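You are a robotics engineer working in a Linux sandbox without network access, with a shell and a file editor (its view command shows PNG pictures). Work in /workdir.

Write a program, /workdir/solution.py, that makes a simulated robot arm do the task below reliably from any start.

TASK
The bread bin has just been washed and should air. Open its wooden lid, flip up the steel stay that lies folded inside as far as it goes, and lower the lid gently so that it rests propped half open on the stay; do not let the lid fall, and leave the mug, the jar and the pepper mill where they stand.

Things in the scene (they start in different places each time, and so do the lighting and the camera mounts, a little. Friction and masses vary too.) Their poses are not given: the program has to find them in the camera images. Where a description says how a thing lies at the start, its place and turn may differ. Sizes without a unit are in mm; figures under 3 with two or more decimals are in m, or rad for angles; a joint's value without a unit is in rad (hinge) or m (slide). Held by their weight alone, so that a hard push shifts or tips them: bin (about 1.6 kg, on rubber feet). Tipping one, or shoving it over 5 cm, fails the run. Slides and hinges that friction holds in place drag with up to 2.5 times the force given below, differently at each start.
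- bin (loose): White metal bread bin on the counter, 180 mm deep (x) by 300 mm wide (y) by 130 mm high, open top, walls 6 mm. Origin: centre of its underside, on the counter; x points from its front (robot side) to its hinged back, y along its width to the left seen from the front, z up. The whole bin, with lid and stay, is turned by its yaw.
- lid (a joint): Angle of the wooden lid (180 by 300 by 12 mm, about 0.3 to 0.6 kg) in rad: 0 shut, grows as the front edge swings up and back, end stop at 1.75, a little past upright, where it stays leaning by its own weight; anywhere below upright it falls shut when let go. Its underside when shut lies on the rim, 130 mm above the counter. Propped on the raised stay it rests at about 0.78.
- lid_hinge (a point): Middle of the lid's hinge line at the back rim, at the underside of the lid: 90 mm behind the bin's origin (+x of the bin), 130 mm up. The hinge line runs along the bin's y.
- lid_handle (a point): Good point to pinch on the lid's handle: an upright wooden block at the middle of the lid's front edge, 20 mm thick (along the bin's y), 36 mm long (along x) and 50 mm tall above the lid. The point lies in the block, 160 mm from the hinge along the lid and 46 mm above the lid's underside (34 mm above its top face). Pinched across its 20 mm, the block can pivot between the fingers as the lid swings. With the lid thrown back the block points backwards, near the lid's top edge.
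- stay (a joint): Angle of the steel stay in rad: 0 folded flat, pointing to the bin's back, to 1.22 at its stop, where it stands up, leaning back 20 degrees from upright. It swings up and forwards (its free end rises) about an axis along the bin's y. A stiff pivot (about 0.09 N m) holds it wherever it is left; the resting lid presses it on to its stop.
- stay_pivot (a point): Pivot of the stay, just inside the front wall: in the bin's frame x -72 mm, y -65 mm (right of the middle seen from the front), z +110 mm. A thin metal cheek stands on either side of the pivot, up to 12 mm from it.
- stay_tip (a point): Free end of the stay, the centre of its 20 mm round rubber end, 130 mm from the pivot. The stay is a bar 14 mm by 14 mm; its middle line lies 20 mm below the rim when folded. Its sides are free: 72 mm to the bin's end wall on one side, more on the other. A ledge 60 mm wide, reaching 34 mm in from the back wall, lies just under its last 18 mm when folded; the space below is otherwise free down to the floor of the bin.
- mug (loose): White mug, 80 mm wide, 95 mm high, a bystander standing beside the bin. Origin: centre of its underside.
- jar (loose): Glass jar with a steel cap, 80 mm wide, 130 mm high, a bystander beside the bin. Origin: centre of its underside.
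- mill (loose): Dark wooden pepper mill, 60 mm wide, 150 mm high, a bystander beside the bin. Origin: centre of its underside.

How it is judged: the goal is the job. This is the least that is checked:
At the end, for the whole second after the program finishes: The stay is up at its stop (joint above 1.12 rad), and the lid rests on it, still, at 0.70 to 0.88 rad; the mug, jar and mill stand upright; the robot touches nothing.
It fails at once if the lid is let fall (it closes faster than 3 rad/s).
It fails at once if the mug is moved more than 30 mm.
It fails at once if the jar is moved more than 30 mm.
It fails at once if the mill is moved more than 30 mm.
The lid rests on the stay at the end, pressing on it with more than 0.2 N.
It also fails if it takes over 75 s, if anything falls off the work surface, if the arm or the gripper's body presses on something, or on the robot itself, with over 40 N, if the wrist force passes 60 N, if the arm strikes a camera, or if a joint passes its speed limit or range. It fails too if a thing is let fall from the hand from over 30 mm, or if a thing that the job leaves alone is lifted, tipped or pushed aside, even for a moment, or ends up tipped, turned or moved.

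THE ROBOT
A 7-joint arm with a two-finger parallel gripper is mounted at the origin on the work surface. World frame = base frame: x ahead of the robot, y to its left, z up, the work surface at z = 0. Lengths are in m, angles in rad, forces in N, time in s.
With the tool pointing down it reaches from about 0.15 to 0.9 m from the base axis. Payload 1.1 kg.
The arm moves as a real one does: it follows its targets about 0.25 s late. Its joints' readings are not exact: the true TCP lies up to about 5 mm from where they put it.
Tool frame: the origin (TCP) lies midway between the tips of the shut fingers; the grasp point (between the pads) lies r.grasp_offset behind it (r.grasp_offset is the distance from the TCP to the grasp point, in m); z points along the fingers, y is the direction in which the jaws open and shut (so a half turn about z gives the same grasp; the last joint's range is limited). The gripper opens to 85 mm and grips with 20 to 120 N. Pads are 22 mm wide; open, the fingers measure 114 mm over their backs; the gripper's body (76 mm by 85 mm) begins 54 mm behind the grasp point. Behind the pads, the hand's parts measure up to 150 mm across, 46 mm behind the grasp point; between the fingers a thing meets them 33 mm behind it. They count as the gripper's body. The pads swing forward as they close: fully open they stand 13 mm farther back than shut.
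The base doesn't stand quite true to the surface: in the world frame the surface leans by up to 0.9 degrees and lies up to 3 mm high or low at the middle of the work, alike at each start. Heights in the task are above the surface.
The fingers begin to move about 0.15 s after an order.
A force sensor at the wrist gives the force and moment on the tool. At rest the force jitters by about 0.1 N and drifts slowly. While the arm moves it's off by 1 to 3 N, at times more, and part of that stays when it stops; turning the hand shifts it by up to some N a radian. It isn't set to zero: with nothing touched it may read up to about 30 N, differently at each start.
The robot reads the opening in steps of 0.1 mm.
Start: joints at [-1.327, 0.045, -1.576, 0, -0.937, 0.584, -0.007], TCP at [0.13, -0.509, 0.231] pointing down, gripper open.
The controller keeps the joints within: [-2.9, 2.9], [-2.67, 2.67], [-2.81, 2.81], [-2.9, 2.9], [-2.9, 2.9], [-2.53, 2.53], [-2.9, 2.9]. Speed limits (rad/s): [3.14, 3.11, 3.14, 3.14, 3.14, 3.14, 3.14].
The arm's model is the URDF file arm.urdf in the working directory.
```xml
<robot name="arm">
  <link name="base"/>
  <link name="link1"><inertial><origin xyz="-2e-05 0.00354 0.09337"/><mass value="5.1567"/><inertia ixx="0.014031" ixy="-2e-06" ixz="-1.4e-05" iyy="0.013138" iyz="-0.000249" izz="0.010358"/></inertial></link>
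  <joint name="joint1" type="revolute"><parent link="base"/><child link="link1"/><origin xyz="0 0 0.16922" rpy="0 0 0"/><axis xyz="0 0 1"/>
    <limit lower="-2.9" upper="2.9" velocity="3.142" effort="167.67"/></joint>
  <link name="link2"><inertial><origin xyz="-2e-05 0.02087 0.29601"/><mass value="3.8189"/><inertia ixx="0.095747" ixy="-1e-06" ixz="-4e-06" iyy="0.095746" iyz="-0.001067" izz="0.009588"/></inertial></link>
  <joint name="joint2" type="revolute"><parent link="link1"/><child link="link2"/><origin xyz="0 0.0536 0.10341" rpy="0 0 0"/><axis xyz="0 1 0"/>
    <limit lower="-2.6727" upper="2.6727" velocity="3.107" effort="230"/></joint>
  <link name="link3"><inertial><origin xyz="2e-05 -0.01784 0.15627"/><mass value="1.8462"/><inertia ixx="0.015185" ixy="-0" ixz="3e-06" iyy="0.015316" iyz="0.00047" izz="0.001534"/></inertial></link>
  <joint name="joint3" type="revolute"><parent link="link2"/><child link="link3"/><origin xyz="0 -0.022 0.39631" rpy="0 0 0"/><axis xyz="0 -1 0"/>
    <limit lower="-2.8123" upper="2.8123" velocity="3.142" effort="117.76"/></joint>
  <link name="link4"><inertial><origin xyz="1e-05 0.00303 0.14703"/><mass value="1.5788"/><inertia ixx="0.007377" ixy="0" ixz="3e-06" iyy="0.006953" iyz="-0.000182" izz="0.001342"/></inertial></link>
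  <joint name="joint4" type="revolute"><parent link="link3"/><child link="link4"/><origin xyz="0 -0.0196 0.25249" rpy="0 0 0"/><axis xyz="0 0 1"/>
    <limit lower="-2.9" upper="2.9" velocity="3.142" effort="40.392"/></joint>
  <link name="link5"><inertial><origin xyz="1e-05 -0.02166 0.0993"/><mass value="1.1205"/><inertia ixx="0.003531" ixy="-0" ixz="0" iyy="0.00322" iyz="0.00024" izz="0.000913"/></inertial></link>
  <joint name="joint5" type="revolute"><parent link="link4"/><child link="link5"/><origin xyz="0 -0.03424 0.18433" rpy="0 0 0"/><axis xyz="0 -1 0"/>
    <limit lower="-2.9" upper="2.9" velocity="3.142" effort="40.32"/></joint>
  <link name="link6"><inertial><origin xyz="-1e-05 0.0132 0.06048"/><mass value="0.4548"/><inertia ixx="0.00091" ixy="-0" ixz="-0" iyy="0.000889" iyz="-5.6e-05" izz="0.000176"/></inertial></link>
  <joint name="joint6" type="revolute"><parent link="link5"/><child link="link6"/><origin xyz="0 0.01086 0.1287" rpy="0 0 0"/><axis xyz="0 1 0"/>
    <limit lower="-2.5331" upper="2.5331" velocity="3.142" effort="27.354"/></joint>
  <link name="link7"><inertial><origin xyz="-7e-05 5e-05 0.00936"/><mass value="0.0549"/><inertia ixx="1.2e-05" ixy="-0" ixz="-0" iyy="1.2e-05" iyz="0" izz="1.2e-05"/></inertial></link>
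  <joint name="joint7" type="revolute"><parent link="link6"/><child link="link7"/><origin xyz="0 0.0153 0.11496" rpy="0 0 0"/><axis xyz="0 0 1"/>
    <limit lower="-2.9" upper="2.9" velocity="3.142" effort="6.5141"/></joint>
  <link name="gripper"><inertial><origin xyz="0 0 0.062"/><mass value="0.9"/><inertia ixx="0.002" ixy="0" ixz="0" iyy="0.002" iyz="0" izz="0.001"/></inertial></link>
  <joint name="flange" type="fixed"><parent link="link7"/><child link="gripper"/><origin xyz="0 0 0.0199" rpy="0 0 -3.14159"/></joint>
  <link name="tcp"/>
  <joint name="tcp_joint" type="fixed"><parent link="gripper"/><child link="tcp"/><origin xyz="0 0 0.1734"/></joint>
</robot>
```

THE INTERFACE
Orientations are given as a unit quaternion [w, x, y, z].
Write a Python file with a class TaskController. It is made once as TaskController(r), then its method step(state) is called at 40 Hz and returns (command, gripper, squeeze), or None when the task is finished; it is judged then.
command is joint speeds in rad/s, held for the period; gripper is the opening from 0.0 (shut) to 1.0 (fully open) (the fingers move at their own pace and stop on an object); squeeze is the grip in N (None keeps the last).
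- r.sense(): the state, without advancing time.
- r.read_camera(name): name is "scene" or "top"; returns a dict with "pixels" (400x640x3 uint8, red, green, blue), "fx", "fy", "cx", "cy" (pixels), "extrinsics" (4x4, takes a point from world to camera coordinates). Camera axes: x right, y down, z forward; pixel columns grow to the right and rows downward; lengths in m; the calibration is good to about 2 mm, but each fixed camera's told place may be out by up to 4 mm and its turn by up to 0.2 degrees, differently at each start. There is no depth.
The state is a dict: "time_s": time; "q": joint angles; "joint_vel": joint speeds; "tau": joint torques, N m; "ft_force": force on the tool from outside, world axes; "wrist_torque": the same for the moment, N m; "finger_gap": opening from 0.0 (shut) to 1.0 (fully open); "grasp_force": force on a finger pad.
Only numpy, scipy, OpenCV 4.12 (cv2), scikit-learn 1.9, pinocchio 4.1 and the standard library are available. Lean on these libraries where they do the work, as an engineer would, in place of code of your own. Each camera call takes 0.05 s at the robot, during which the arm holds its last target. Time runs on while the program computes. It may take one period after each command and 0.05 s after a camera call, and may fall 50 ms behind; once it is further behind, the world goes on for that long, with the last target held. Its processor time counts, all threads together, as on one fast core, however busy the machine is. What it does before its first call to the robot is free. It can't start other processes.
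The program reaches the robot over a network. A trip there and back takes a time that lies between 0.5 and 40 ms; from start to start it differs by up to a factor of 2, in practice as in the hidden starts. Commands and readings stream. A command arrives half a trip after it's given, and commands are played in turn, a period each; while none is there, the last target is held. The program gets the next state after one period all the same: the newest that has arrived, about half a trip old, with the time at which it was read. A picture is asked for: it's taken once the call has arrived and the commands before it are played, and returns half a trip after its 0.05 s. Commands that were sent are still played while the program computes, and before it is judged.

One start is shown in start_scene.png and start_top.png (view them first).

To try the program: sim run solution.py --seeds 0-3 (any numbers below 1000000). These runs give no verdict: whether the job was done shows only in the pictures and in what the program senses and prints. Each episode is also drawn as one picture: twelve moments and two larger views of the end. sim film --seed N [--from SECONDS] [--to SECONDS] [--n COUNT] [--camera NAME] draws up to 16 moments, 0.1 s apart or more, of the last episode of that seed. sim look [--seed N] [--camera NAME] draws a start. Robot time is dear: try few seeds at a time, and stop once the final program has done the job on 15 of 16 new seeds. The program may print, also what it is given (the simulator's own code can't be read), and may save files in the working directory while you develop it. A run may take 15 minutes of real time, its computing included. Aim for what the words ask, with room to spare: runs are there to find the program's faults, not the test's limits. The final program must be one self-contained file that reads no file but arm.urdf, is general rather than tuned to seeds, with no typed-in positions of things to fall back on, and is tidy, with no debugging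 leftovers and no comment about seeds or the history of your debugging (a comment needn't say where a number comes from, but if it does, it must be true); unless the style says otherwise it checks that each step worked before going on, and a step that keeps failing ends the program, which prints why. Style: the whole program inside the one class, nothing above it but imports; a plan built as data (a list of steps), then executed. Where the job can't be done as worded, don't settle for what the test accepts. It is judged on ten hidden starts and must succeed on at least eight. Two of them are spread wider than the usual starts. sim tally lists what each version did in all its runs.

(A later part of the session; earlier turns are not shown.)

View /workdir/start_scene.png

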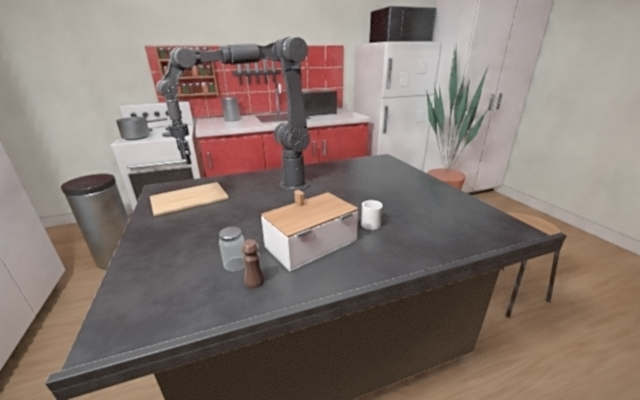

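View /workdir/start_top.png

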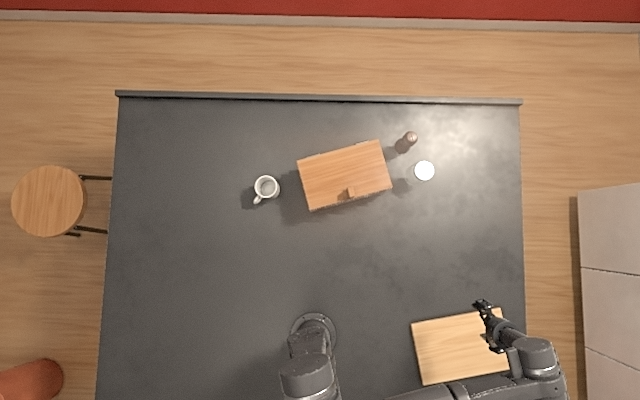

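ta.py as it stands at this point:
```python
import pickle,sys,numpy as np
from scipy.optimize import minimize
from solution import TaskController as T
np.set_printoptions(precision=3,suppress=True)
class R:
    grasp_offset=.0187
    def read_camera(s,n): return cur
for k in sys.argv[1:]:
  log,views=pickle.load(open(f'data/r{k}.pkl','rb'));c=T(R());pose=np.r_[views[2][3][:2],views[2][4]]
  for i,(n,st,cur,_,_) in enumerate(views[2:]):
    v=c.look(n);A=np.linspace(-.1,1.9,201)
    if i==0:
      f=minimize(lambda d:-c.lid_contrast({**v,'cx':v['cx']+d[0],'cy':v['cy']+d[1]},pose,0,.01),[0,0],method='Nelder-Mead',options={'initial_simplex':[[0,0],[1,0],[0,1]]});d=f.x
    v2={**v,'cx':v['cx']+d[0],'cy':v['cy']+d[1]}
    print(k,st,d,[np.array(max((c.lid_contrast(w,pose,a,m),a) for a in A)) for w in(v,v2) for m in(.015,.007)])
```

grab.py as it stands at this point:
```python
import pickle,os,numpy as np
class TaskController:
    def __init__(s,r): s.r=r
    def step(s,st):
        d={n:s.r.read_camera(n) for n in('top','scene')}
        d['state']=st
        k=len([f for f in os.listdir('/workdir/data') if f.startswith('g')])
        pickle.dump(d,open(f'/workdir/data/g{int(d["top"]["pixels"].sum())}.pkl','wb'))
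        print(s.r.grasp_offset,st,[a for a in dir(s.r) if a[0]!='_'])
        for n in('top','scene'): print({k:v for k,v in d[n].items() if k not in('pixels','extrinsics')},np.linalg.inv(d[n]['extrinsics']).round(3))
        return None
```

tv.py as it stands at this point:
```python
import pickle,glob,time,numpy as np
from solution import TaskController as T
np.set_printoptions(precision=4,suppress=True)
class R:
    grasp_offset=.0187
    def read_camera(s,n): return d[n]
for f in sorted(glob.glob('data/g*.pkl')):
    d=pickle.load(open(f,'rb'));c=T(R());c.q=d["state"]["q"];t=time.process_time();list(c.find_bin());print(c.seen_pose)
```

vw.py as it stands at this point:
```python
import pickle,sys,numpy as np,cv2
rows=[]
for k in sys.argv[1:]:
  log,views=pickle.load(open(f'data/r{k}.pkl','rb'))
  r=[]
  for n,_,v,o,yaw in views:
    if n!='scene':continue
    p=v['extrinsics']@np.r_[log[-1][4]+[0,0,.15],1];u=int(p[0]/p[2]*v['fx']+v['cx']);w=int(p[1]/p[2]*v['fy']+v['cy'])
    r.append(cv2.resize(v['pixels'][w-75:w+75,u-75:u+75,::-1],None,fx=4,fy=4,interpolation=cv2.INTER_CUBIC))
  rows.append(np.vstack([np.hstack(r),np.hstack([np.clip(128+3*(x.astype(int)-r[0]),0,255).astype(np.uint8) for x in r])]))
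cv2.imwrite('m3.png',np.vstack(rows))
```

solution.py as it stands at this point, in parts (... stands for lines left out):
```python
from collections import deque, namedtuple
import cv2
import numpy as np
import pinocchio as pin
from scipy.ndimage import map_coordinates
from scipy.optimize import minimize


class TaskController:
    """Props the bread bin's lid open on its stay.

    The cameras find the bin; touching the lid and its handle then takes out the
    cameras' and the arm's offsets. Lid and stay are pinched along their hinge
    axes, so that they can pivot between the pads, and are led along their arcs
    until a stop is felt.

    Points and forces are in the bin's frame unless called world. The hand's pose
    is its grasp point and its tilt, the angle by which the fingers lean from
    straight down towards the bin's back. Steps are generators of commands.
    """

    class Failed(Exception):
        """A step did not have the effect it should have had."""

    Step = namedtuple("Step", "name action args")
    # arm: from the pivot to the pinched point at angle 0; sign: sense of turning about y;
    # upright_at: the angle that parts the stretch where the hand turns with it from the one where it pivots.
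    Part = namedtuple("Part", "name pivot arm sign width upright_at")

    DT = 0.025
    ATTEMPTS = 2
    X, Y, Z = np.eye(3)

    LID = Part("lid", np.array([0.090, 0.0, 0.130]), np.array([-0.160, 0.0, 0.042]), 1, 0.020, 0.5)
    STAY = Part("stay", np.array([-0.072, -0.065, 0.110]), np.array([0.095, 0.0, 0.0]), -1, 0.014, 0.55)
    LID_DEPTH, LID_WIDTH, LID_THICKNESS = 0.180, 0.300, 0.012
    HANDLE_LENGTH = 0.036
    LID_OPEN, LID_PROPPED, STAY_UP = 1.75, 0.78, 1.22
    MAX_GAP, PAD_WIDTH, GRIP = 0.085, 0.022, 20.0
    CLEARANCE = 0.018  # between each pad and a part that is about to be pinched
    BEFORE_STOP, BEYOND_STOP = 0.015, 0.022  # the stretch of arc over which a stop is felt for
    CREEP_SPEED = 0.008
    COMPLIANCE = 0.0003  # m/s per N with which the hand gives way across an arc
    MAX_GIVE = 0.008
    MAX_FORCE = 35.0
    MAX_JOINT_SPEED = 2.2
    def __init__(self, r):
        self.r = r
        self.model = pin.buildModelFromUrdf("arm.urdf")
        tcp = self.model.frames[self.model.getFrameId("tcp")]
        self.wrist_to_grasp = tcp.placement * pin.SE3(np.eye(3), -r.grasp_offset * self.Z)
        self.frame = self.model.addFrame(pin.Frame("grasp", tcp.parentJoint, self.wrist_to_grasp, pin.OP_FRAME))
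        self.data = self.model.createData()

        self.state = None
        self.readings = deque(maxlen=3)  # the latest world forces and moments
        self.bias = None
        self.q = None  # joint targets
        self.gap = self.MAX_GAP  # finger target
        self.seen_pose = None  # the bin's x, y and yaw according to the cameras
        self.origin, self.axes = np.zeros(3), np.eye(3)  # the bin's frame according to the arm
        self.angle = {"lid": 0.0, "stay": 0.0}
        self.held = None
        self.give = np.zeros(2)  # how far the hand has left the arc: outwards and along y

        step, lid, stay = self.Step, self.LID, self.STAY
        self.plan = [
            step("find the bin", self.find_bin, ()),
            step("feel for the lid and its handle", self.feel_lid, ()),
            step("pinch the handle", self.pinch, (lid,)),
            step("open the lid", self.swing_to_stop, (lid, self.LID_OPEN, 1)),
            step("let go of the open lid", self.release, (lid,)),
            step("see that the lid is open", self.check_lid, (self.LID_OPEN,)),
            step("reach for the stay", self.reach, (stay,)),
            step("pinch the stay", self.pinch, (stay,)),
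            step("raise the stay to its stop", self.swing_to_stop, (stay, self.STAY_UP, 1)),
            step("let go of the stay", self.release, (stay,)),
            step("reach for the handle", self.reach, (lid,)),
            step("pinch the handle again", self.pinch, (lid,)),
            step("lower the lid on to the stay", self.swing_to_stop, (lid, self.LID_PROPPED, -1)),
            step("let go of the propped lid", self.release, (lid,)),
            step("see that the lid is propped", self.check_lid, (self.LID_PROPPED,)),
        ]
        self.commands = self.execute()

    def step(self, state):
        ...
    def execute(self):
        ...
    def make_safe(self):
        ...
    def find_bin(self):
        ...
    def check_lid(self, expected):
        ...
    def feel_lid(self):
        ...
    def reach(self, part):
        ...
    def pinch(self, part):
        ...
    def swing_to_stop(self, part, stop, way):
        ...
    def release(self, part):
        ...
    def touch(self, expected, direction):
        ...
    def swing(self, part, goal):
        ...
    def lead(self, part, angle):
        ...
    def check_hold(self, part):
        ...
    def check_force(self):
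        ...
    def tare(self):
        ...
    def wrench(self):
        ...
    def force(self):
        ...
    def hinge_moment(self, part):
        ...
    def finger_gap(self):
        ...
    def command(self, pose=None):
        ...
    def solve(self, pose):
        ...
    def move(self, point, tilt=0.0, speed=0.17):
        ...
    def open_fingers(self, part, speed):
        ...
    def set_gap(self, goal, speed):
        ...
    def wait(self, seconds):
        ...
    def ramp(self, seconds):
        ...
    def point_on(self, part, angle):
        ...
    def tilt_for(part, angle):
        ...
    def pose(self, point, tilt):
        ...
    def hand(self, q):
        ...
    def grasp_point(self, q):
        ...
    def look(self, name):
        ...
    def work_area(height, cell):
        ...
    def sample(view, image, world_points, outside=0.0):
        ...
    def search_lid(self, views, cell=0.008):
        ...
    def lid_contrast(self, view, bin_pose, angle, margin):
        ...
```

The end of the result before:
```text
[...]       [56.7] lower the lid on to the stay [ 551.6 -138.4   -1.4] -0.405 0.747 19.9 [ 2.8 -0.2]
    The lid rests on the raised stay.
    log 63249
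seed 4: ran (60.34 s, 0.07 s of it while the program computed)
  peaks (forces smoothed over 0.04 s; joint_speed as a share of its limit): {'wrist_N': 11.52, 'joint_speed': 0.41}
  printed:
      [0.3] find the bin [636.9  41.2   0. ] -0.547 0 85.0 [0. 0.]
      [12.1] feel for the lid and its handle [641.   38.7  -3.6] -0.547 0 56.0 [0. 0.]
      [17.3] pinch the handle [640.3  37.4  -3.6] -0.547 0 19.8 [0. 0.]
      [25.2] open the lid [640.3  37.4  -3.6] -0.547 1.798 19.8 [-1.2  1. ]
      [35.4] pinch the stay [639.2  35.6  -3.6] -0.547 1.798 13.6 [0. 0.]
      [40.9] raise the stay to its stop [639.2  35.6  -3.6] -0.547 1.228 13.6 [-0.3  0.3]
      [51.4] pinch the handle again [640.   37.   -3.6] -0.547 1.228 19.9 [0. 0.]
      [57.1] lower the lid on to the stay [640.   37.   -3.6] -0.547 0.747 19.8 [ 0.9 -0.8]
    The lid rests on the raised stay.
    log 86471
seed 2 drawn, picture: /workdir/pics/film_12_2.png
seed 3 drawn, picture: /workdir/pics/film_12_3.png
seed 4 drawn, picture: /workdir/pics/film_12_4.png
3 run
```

```bash
cd /workdir; python3 pl.py 93994 10 60; sed -i "s/for n,_,v,o,yaw in views:/for n,_,v,o,yaw in views[2:]:/; s/fx=4,fy=4/fx=2.2,fy=2.2/; s/rows.append(np.vstack(/rows.append(np.hstack(/; s/for x in r\]/for x in r[1:]]/" vw.py; python3 vw.py 93994 63249 86471; python3 ta.py 93994 63249 86471
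```

View /workdir/m.png

View /workdir/m3.png

```text
93994 find the bin [-0.351 -0.898] [array([44.944,  0.02 ]), array([24.129,  0.03 ]), array([45.695, -0.01 ]), array([25.242,  0.01 ])]
93994 see that the lid is open [-0.351 -0.898] [array([39.388,  1.75 ]), array([25.039,  1.73 ]), array([39.187,  1.78 ]), array([24.477,  1.76 ])]
93994 see that the lid is propped [-0.351 -0.898] [array([54.522,  0.79 ]), array([33.815,  0.82 ]), array([56.196,  0.78 ]), array([36.113,  0.79 ])]
63249 find the bin [ 0.602 -0.329] [array([44.674,  0.   ]), array([25.848, -0.01 ]), array([45.007, -0.01 ]), array([26.394, -0.01 ])]
63249 see that the lid is open [ 0.602 -0.329] [array([33.968,  1.72 ]), array([24.338,  1.72 ]), array([34.211,  1.74 ]), array([25.058,  1.74 ])]
63249 see that the lid is propped [ 0.602 -0.329] [array([52.056,  0.78 ]), array([34.342,  0.83 ]), array([52.665,  0.77 ]), array([34.892,  0.83 ])]
86471 find the bin [ 0.257 -0.792] [array([34.623,  0.   ]), array([21.91,  0.02]), array([35.416, -0.02 ]), array([22.724,  0.   ])]
86471 see that the lid is open [ 0.257 -0.792] [array([27.076,  1.75 ]), array([20.532,  1.76 ]), array([27.007,  1.78 ]), array([20.336,  1.79 ])]
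86471 see that the lid is propped [ 0.257 -0.792] [array([15.985,  0.69 ]), array([10.64,  0.67]), array([16.092,  0.65 ]), array([11.121,  0.64 ])]
```

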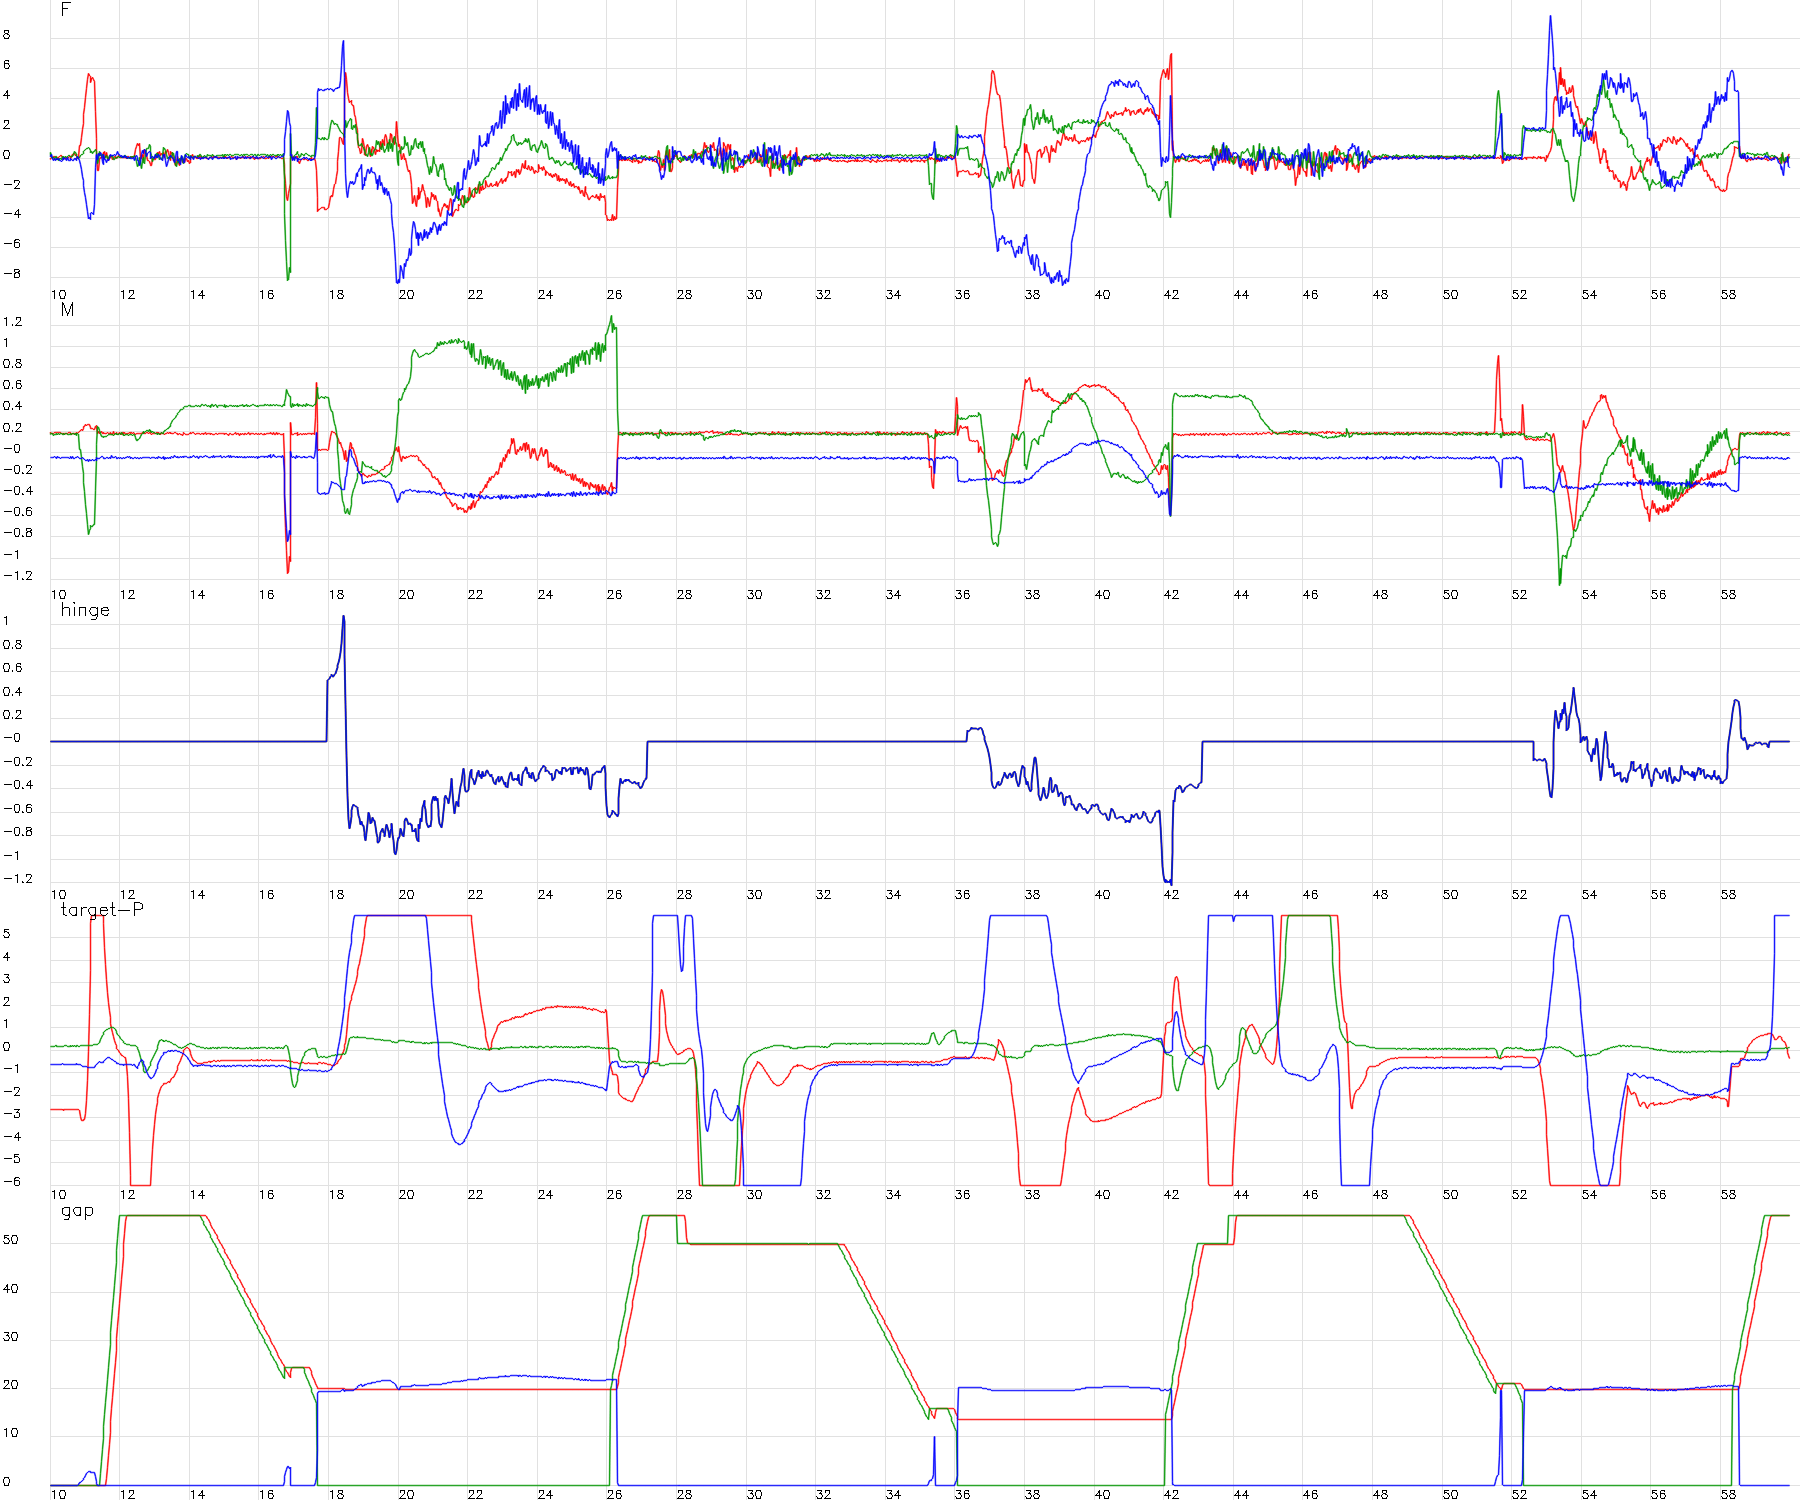

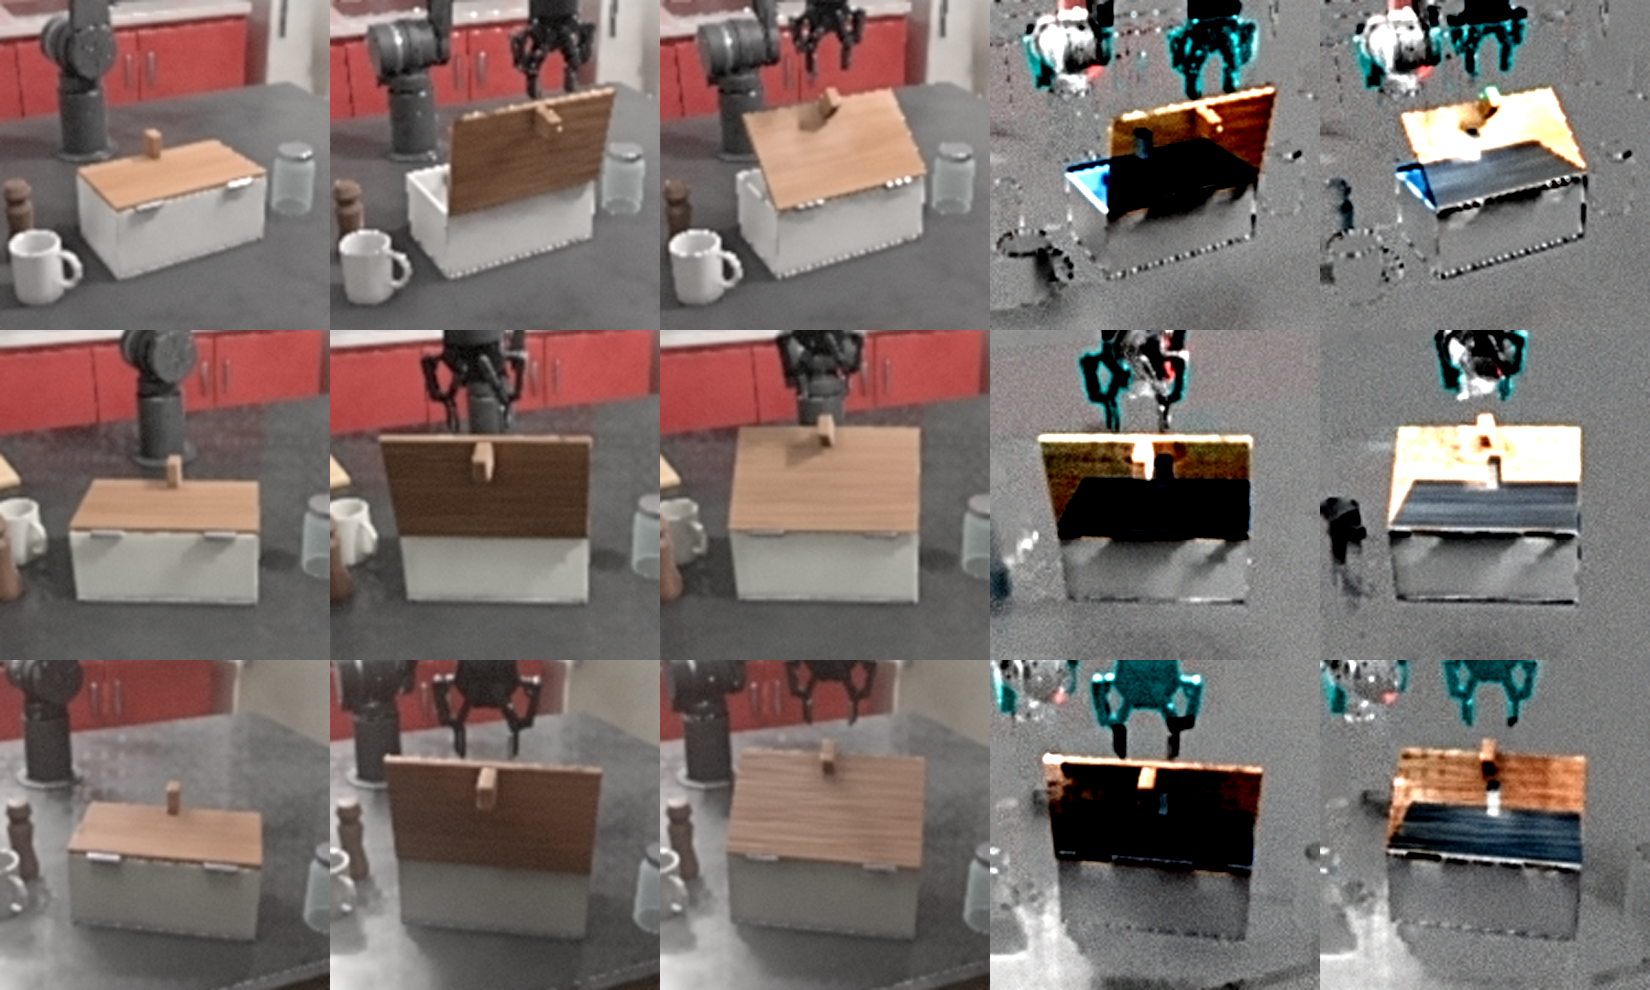

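```bash
cd /workdir; python3 - <<'E'
s=open('solution.py').read()
def R(a,b):
    global s
    assert s.count(a)==1,a
    s=s.replace(a,b)
R('self.swing_to_stop, (lid, self.LID_OPEN, 1))','self.swing, (lid, self.LID_OPEN))')
R("""are led along their arcs
    until a stop is felt.""","""are led along their arcs.
    The stay's stop, and the lid's landing on the stay, are felt at the wrist.""")
R("# upright_at: the angle that parts the stretch where the hand turns with it from the one where it pivots.","# upright_at: the angle at which the hand changes between turning with the part and staying upright.")
open('solution.py','w').write(s)
import pickle,glob,numpy as np
for f in glob.glob('data/r*'):
    log,_=pickle.load(open(f,'rb'))
    for n,w in(('raise',1),('lower',-1)):
        h=np.array([-w*l[6] for l in log if l[0].startswith(n)])[-95:]
        st=np.array([h[i]-np.percentile(h[i-23:i+1],20) for i in range(23,len(h))]);print(f,n,st[:-12].max().round(2),st[-12:].max().round(2))
E
for s in $(seq 10 45); do for c in top scene; do sim look --seed $s --camera $c; done; done | cut -d' ' -f2 > looks.txt; python3 -c "
import cv2,numpy as np
f=open('looks.txt').read().split();T=[]
for i in range(36):
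  t=np.hstack([cv2.imread(f[2*i])[90:260,220:420],cv2.imread(f[2*i+1])[140:310,230:400]]);cv2.putText(t,str(10+i),(3,15),0,.5,(0,255,0));T.append(t)
cv2.imwrite('m.png',np.vstack([np.hstack(T[4*k:4*k+4]) for k in range(9)]))"
```

View /workdir/m.png

```text
data/r81039.pkl raise 0.12 0.42
data/r81039.pkl lower 0.14 0.59
data/r93994.pkl raise 0.12 0.58
data/r93994.pkl lower 0.13 0.5
data/r86471.pkl raise 0.11 0.82
data/r86471.pkl lower 0.11 0.56
data/r63249.pkl raise 0.13 0.65
data/r63249.pkl lower 0.11 0.56
data/r59815.pkl raise 0.12 0.44
data/r59815.pkl lower 0.11 0.71
```

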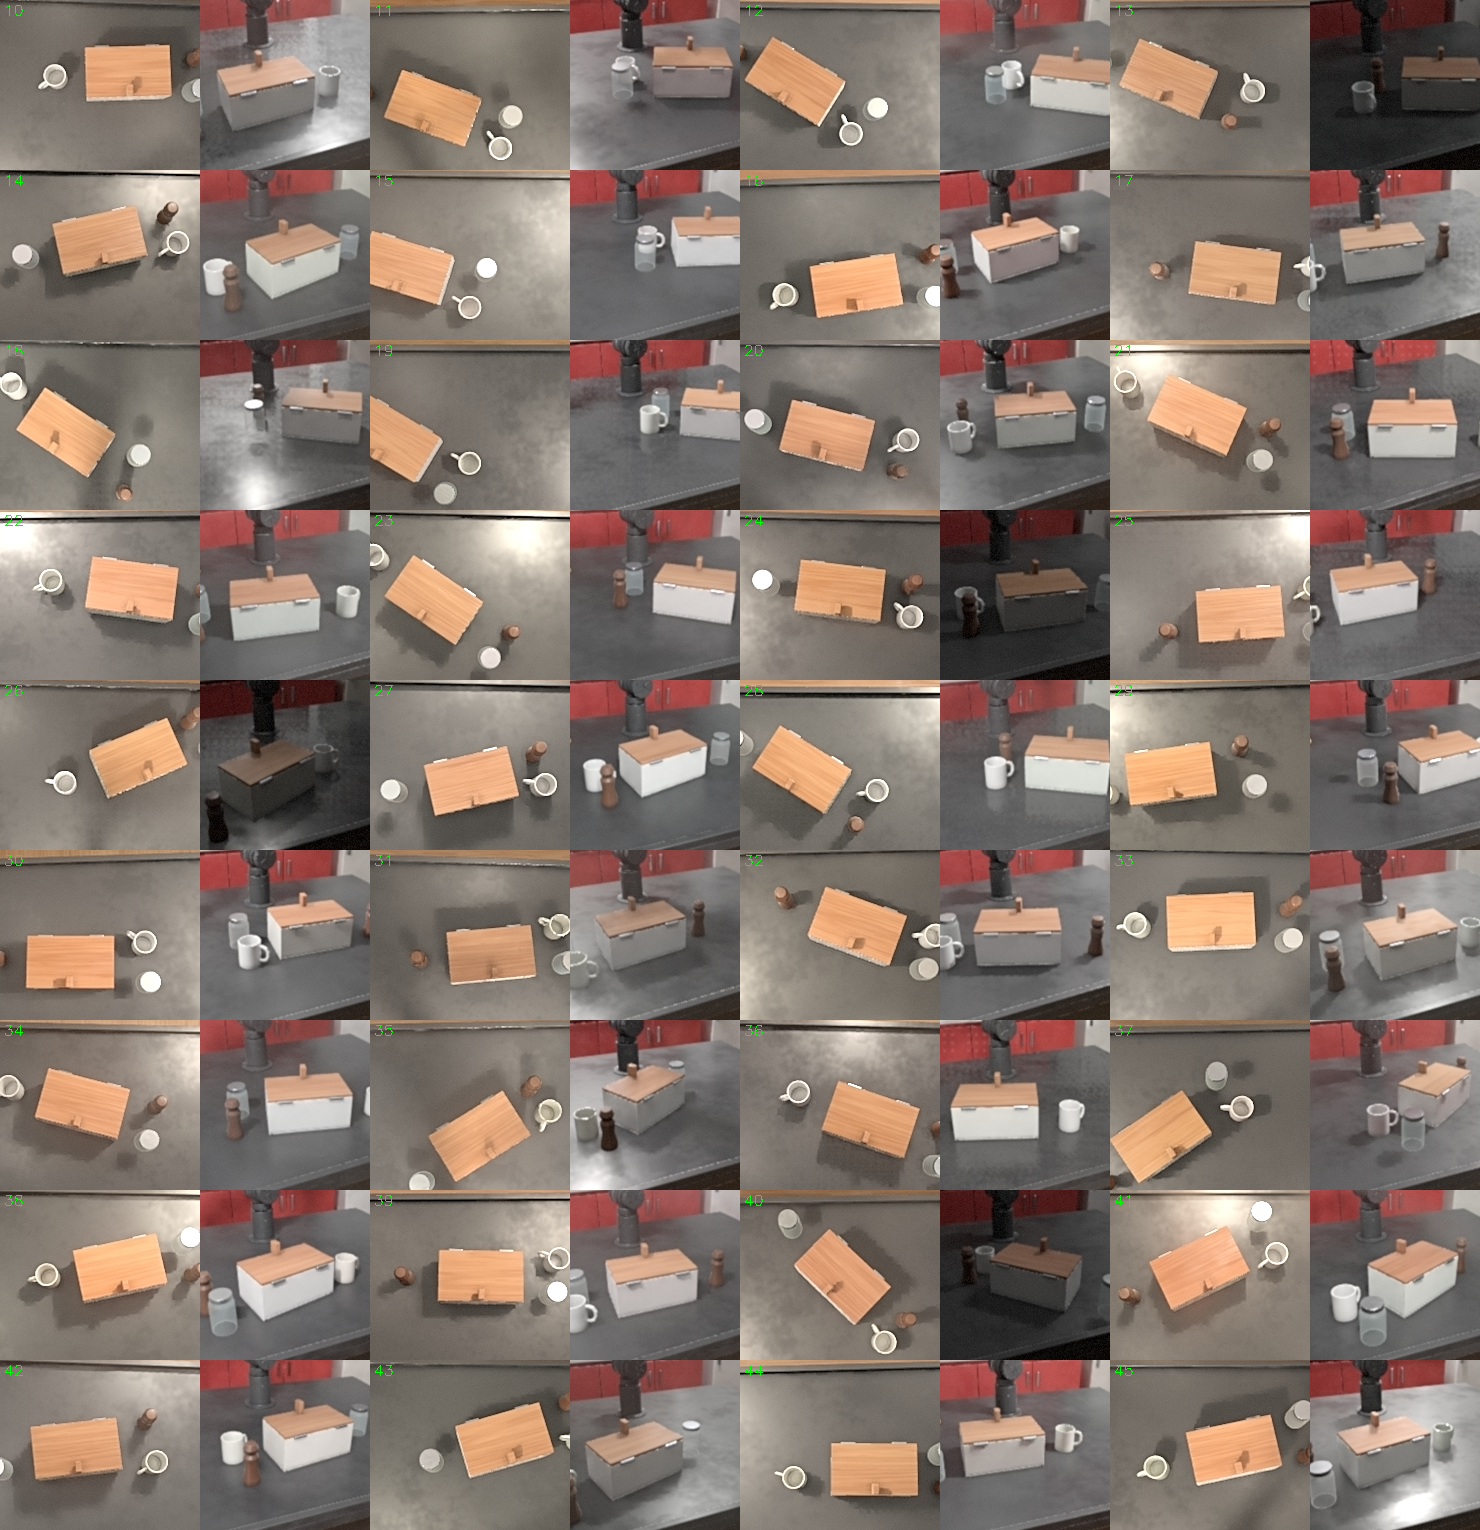

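```bash
cd /workdir; for s in 13 26 40 18 45 37 19 10; do sim run grab.py --seeds $s >/dev/null; done; cat > tv.py <<'E'
import pickle,glob,os,cv2,numpy as np
from solution import TaskController as T
np.set_printoptions(precision=3,suppress=True)
class R:
    grasp_offset=.0187
    def read_camera(s,n): return d[n]
ims=[]
for f in sorted(glob.glob('data/g*.pkl'),key=os.path.getmtime):
    d=pickle.load(open(f,'rb'));c=T(R());c.q=d['state']['q']
    try: list(c.find_bin())
    except c.Failed as e: print(e)
    t,v=c.look('top'),c.look('scene')
    print(c.seen_pose,round(c.lid_contrast(t,c.seen_pose,0,.007),2),np.array(max((c.lid_contrast(v,c.seen_pose,a,.015),a) for a in np.linspace(0,1.75,88))),np.array([np.nanmedian(c.sample(v,v['pixels'][...,k].astype(float),c.work_area(0,.025),np.nan)) for k in range(3)]))
    ims.append(np.hstack([v['pixels'][130:310,120:460,::-1],cv2.applyColorMap(np.clip(v['wood']*4,0,255).astype(np.uint8),2)[130:310,120:460]]))
ims=ims[-8:];cv2.imwrite('m.png',np.hstack([np.vstack(ims[:4]),np.vstack(ims[4:])]))
E
python3 tv.py
```

View /workdir/m.png

```text
[ 0.553 -0.138 -0.405] 49.35 [44.868  0.   ] [102.374 100.815  98.642]
[0.516 0.071 0.272] 59.21 [26.421  0.   ] [126.895 123.533 122.627]
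[0.503 0.035 0.108] 55.66 [44.897  0.02 ] [114.965 110.991 109.861]
[ 0.552 -0.099 -0.008] 58.45 [36.565  0.06 ] [128.793 125.76  123.269]
[ 0.637  0.041 -0.547] 53.14 [35.121  0.   ] [125.091 121.555 118.317]
[ 0.613  0.    -0.229] 49.82 [39.227  0.   ] [117.53  113.964 111.875]
[ 0.606  0.122 -0.405] 45.42 [23.181  0.   ] [40.593 39.597 39.298]
[ 0.604 -0.156  0.418] 50.92 [18.445  0.   ] [52.233 51.404 50.426]
[ 0.585 -0.026 -0.778] 46.77 [21.733  0.   ] [54.766 52.34  51.001]
[ 0.537  0.108 -0.563] 54.23 [27.321  0.   ] [116.386 113.687 111.328]
[ 0.568 -0.1    0.211] 60.17 [30.099  0.04 ] [129.874 127.84  124.534]
[0.488 0.159 0.594] 56.02 [29.145  0.   ] [110.169 101.502 100.424]
[ 0.547  0.243 -0.535] 50.61 [45.373  0.   ] [108.986 107.68  107.673]
[ 0.615 -0.136  0.064] 52.07 [40.13  0.  ] [132.869 130.733 128.974]
```

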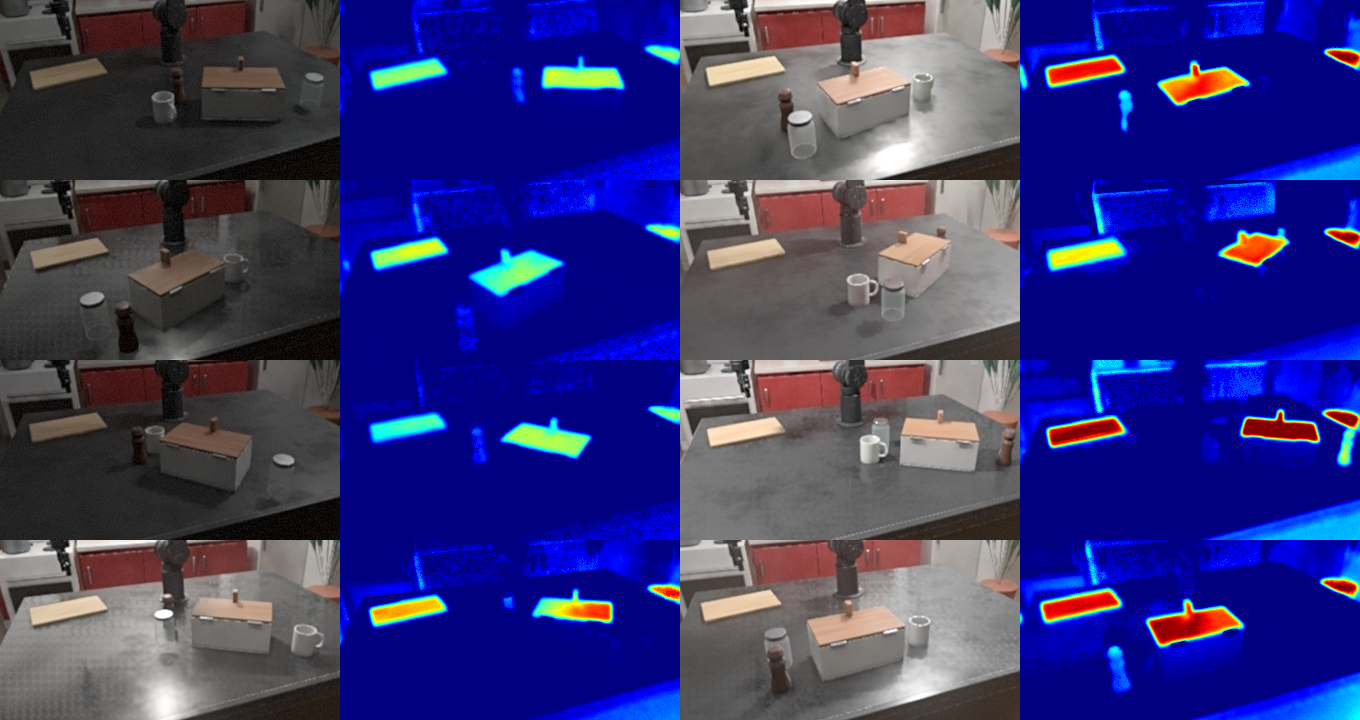

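```bash
cd /workdir; cat solution.py wrap.txt > dev.py; for s in 26 37 19; do sim run dev.py --seeds $s; done | tee o.txt; L=$(grep ' log ' o.txt | awk '{print $2}'); python3 ta.py $L; python3 vw.py $L
cat > tk.py <<'E'
import numpy as np,pinocchio as pin,itertools
from solution import TaskController as T
np.set_printoptions(precision=2,suppress=True)
class R: grasp_offset=.0187
c=T(R());c.check_force=lambda:0;A=[]
for x,y,yaw in itertools.product((.44,.69),(-.27,0,.27),(-.9,0,.9)):
    c.origin=np.array([x,y,0.]);c.axes=pin.exp3(yaw*c.Z);c.q=np.array([-1.327,.045,-1.576,0,-.937,.584,-.007]);e=v=0;Q=[]
    for P,a,z in((c.LID,0,0),(c.LID,1.75,.08),(c.STAY,0,0),(c.STAY,1.22,0),(c.STAY,1.22,.075)):
        t=c.tilt_for(P,a);p=c.point_on(P,a)+z*pin.exp3(-t*c.Y)@c.Z
        v=max(v,max(abs(k[0]).max() for k in c.move(p,t,.25)));e=max(e,np.linalg.norm(c.grasp_point(c.q)-p));Q.append(c.q)
    print(x,y,yaw,round(v,2),round(e,4),np.abs(Q).max(0))
E
python3 tk.py
```

View /workdir/m3.png

```text
seed 26: ran (56.24 s, 0.07 s of it while the program computed)
  peaks (forces smoothed over 0.04 s; joint_speed as a share of its limit): {'wrist_N': 11.28, 'joint_speed': 0.33}
  printed:
      [0.3] find the bin [ 603.9 -155.8    0. ] 0.418 0 85.0 [0. 0.]
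      [11.4] feel for the lid and its handle [ 607.3 -154.3   -1.5] 0.418 0 56.0 [0. 0.]
      [16.6] pinch the handle [ 608.7 -157.4   -1.5] 0.418 0 19.8 [0. 0.]
      [21.5] open the lid [ 608.7 -157.4   -1.5] 0.418 1.75 19.8 [-2.4  1.1]
      [31.1] pinch the stay [ 608.7 -157.4   -1.5] 0.418 1.75 13.6 [0. 0.]
      [36.6] raise the stay to its stop [ 608.7 -157.4   -1.5] 0.418 1.224 13.6 [ 0.3 -2.6]
      [47.1] pinch the handle again [ 608.3 -156.6   -1.5] 0.418 1.224 19.6 [0. 0.]
      [53.0] lower the lid on to the stay [ 608.3 -156.6   -1.5] 0.418 0.738 19.6 [ 1.8 -2. ]
    The lid rests on the raised stay.
    log 58650
seed 26 drawn, picture: /workdir/pics/film_21_26.png
1 run
seed 37: ran (57.53 s, 0.06 s of it while the program computed)
  peaks (forces smoothed over 0.04 s; joint_speed as a share of its limit): {'wrist_N': 14.84, 'joint_speed': 0.4}
  printed:
      [0.3] find the bin [488.1 159.4   0. ] 0.594 0 85.0 [0. 0.]
      [12.7] feel for the lid and its handle [486.9 158.5  -3.2] 0.594 0 56.0 [0. 0.]
      [17.4] pinch the handle [486.9 158.5  -3.2] 0.594 0 19.9 [0. 0.]
      [22.3] open the lid [486.9 158.5  -3.2] 0.594 1.75 19.8 [-2.4  0.3]
      [31.9] pinch the stay [486.9 158.5  -3.2] 0.594 1.75 13.6 [0. 0.]
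      [37.8] raise the stay to its stop [486.9 158.5  -3.2] 0.594 1.262 13.6 [ 2.7 -1.4]
      [48.4] pinch the handle again [486.3 159.4  -3.2] 0.594 1.262 19.6 [0. 0.]
      [54.2] lower the lid on to the stay [486.3 159.4  -3.2] 0.594 0.736 19.6 [ 3.5 -0.6]
    The lid rests on the raised stay.
    log 68058
seed 37 drawn, picture: /workdir/pics/film_22_37.png
1 run
seed 19: ran (57.72 s, 0.05 s of it while the program computed)
  peaks (forces smoothed over 0.04 s; joint_speed as a share of its limit): {'wrist_N': 12.26, 'joint_speed': 0.38}
  printed:
      [0.3] find the bin [546.9 242.6   0. ] -0.535 0 85.0 [0. 0.]
      [12.7] feel for the lid and its handle [550.1 240.7  -4.5] -0.535 0 56.0 [0. 0.]
      [17.8] pinch the handle [547.6 236.4  -4.5] -0.535 0 20.0 [0. 0.]
      [22.7] open the lid [547.6 236.4  -4.5] -0.535 1.75 19.8 [-2.2 -0.4]
      [32.9] pinch the stay [546.3 234.1  -4.5] -0.535 1.75 13.6 [0. 0.]
      [38.3] raise the stay to its stop [546.3 234.1  -4.5] -0.535 1.222 13.6 [-0.1  2.6]
      [48.8] pinch the handle again [547.4 236.2  -4.5] -0.535 1.222 19.9 [0. 0.]
      [54.4] lower the lid on to the stay [547.4 236.2  -4.5] -0.535 0.747 19.8 [ 2. -0.]
    The lid rests on the raised stay.
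    log 55199
seed 19 drawn, picture: /workdir/pics/film_23_19.png
1 run
58650 find the bin [0.696 0.827] [array([18.903, -0.03 ]), array([10.569, -0.02 ]), array([18.963, -0.01 ]), array([10.973,  0.   ])]
58650 see that the lid is open [0.696 0.827] [array([14.028,  1.82 ]), array([8.254, 1.83 ]), array([14.556,  1.79 ]), array([8.909, 1.8  ])]
58650 see that the lid is propped [0.696 0.827] [array([16.278,  0.72 ]), array([8.85, 0.72]), array([16.611,  0.74 ]), array([10.514,  0.74 ])]
68058 find the bin [0.478 0.4  ] [array([29.641, -0.01 ]), array([15.676, -0.01 ]), array([29.81,  0.  ]), array([16.279,  0.   ])]
68058 see that the lid is open [0.478 0.4  ] [array([17.163,  1.83 ]), array([8.309, 1.82 ]), array([17.957,  1.81 ]), array([9.128, 1.8  ])]
68058 see that the lid is propped [0.478 0.4  ] [array([33.17,  0.78]), array([20.545,  0.81 ]), array([33.354,  0.78 ]), array([20.096,  0.81 ])]
55199 find the bin [-1.281 -0.066] [array([45.422, -0.01 ]), array([25.161, -0.01 ]), array([47.709,  0.   ]), array([27.605, -0.01 ])]
55199 see that the lid is open [-1.281 -0.066] [array([39.6 ,  1.75]), array([24.381,  1.73 ]), array([40.822,  1.75 ]), array([26.621,  1.73 ])]
55199 see that the lid is propped [-1.281 -0.066] [array([54.018,  0.78 ]), array([32.873,  0.82 ]), array([56.244,  0.79 ]), array([35.768,  0.83 ])]
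0.44 -0.27 -0.9 1.71 0.0 [0.69 0.61 2.19 0.49 1.31 1.06 0.86]
0.44 -0.27 0 1.55 0.0 [1.3  0.29 2.05 0.71 1.22 1.04 1.48]
0.44 -0.27 0.9 1.17 0.0 [1.11 0.31 1.67 0.62 0.99 0.9  2.03]
0.44 0 -0.9 2.02 0.0 [0.89 0.5  2.23 0.68 1.33 0.89 1.8 ]
0.44 0 0 1.67 0.0 [0.67 0.86 2.29 0.42 1.36 0.95 0.72]
0.44 0 0.9 1.49 0.0 [0.84 0.23 2.07 0.69 1.23 0.89 1.82]
0.44 0.27 -0.9 2.2 0.0 [1.21 0.19 1.84 0.59 1.1  0.9  2.12]
0.44 0.27 0 2.2 0.0 [1.12 0.54 2.2  0.67 1.31 1.04 1.28]
0.44 0.27 0.9 1.69 0.0 [0.63 0.38 2.1  0.67 1.25 1.06 1.27]
0.69 -0.27 -0.9 2.08 0.0 [0.47 1.09 1.75 0.61 1.04 1.88 1.06]
0.69 -0.27 0 2.2 0.0064 [0.78 1.15 1.62 0.58 0.96 1.94 1.02]
0.69 -0.27 0.9 1.04 0.0 [0.8  0.79 1.24 0.67 0.74 1.39 1.73]
0.69 0 -0.9 1.5 0.0 [0.47 0.67 1.74 0.72 1.03 1.37 1.56]
0.69 0 0 2.13 0.0 [0.21 0.86 1.83 0.2  1.09 1.58 0.31]
0.69 0 0.9 1.47 0.0 [0.51 0.67 1.56 0.7  0.93 1.37 1.56]
0.69 0.27 -0.9 1.48 0.0 [0.83 0.68 1.44 0.68 0.85 1.39 1.81]
0.69 0.27 0 2.2 0.0064 [0.57 1.15 1.76 0.47 1.05 1.94 0.76]
0.69 0.27 0.9 2.07 0.0 [0.46 1.09 1.58 0.65 0.94 1.88 1.2 ]
```

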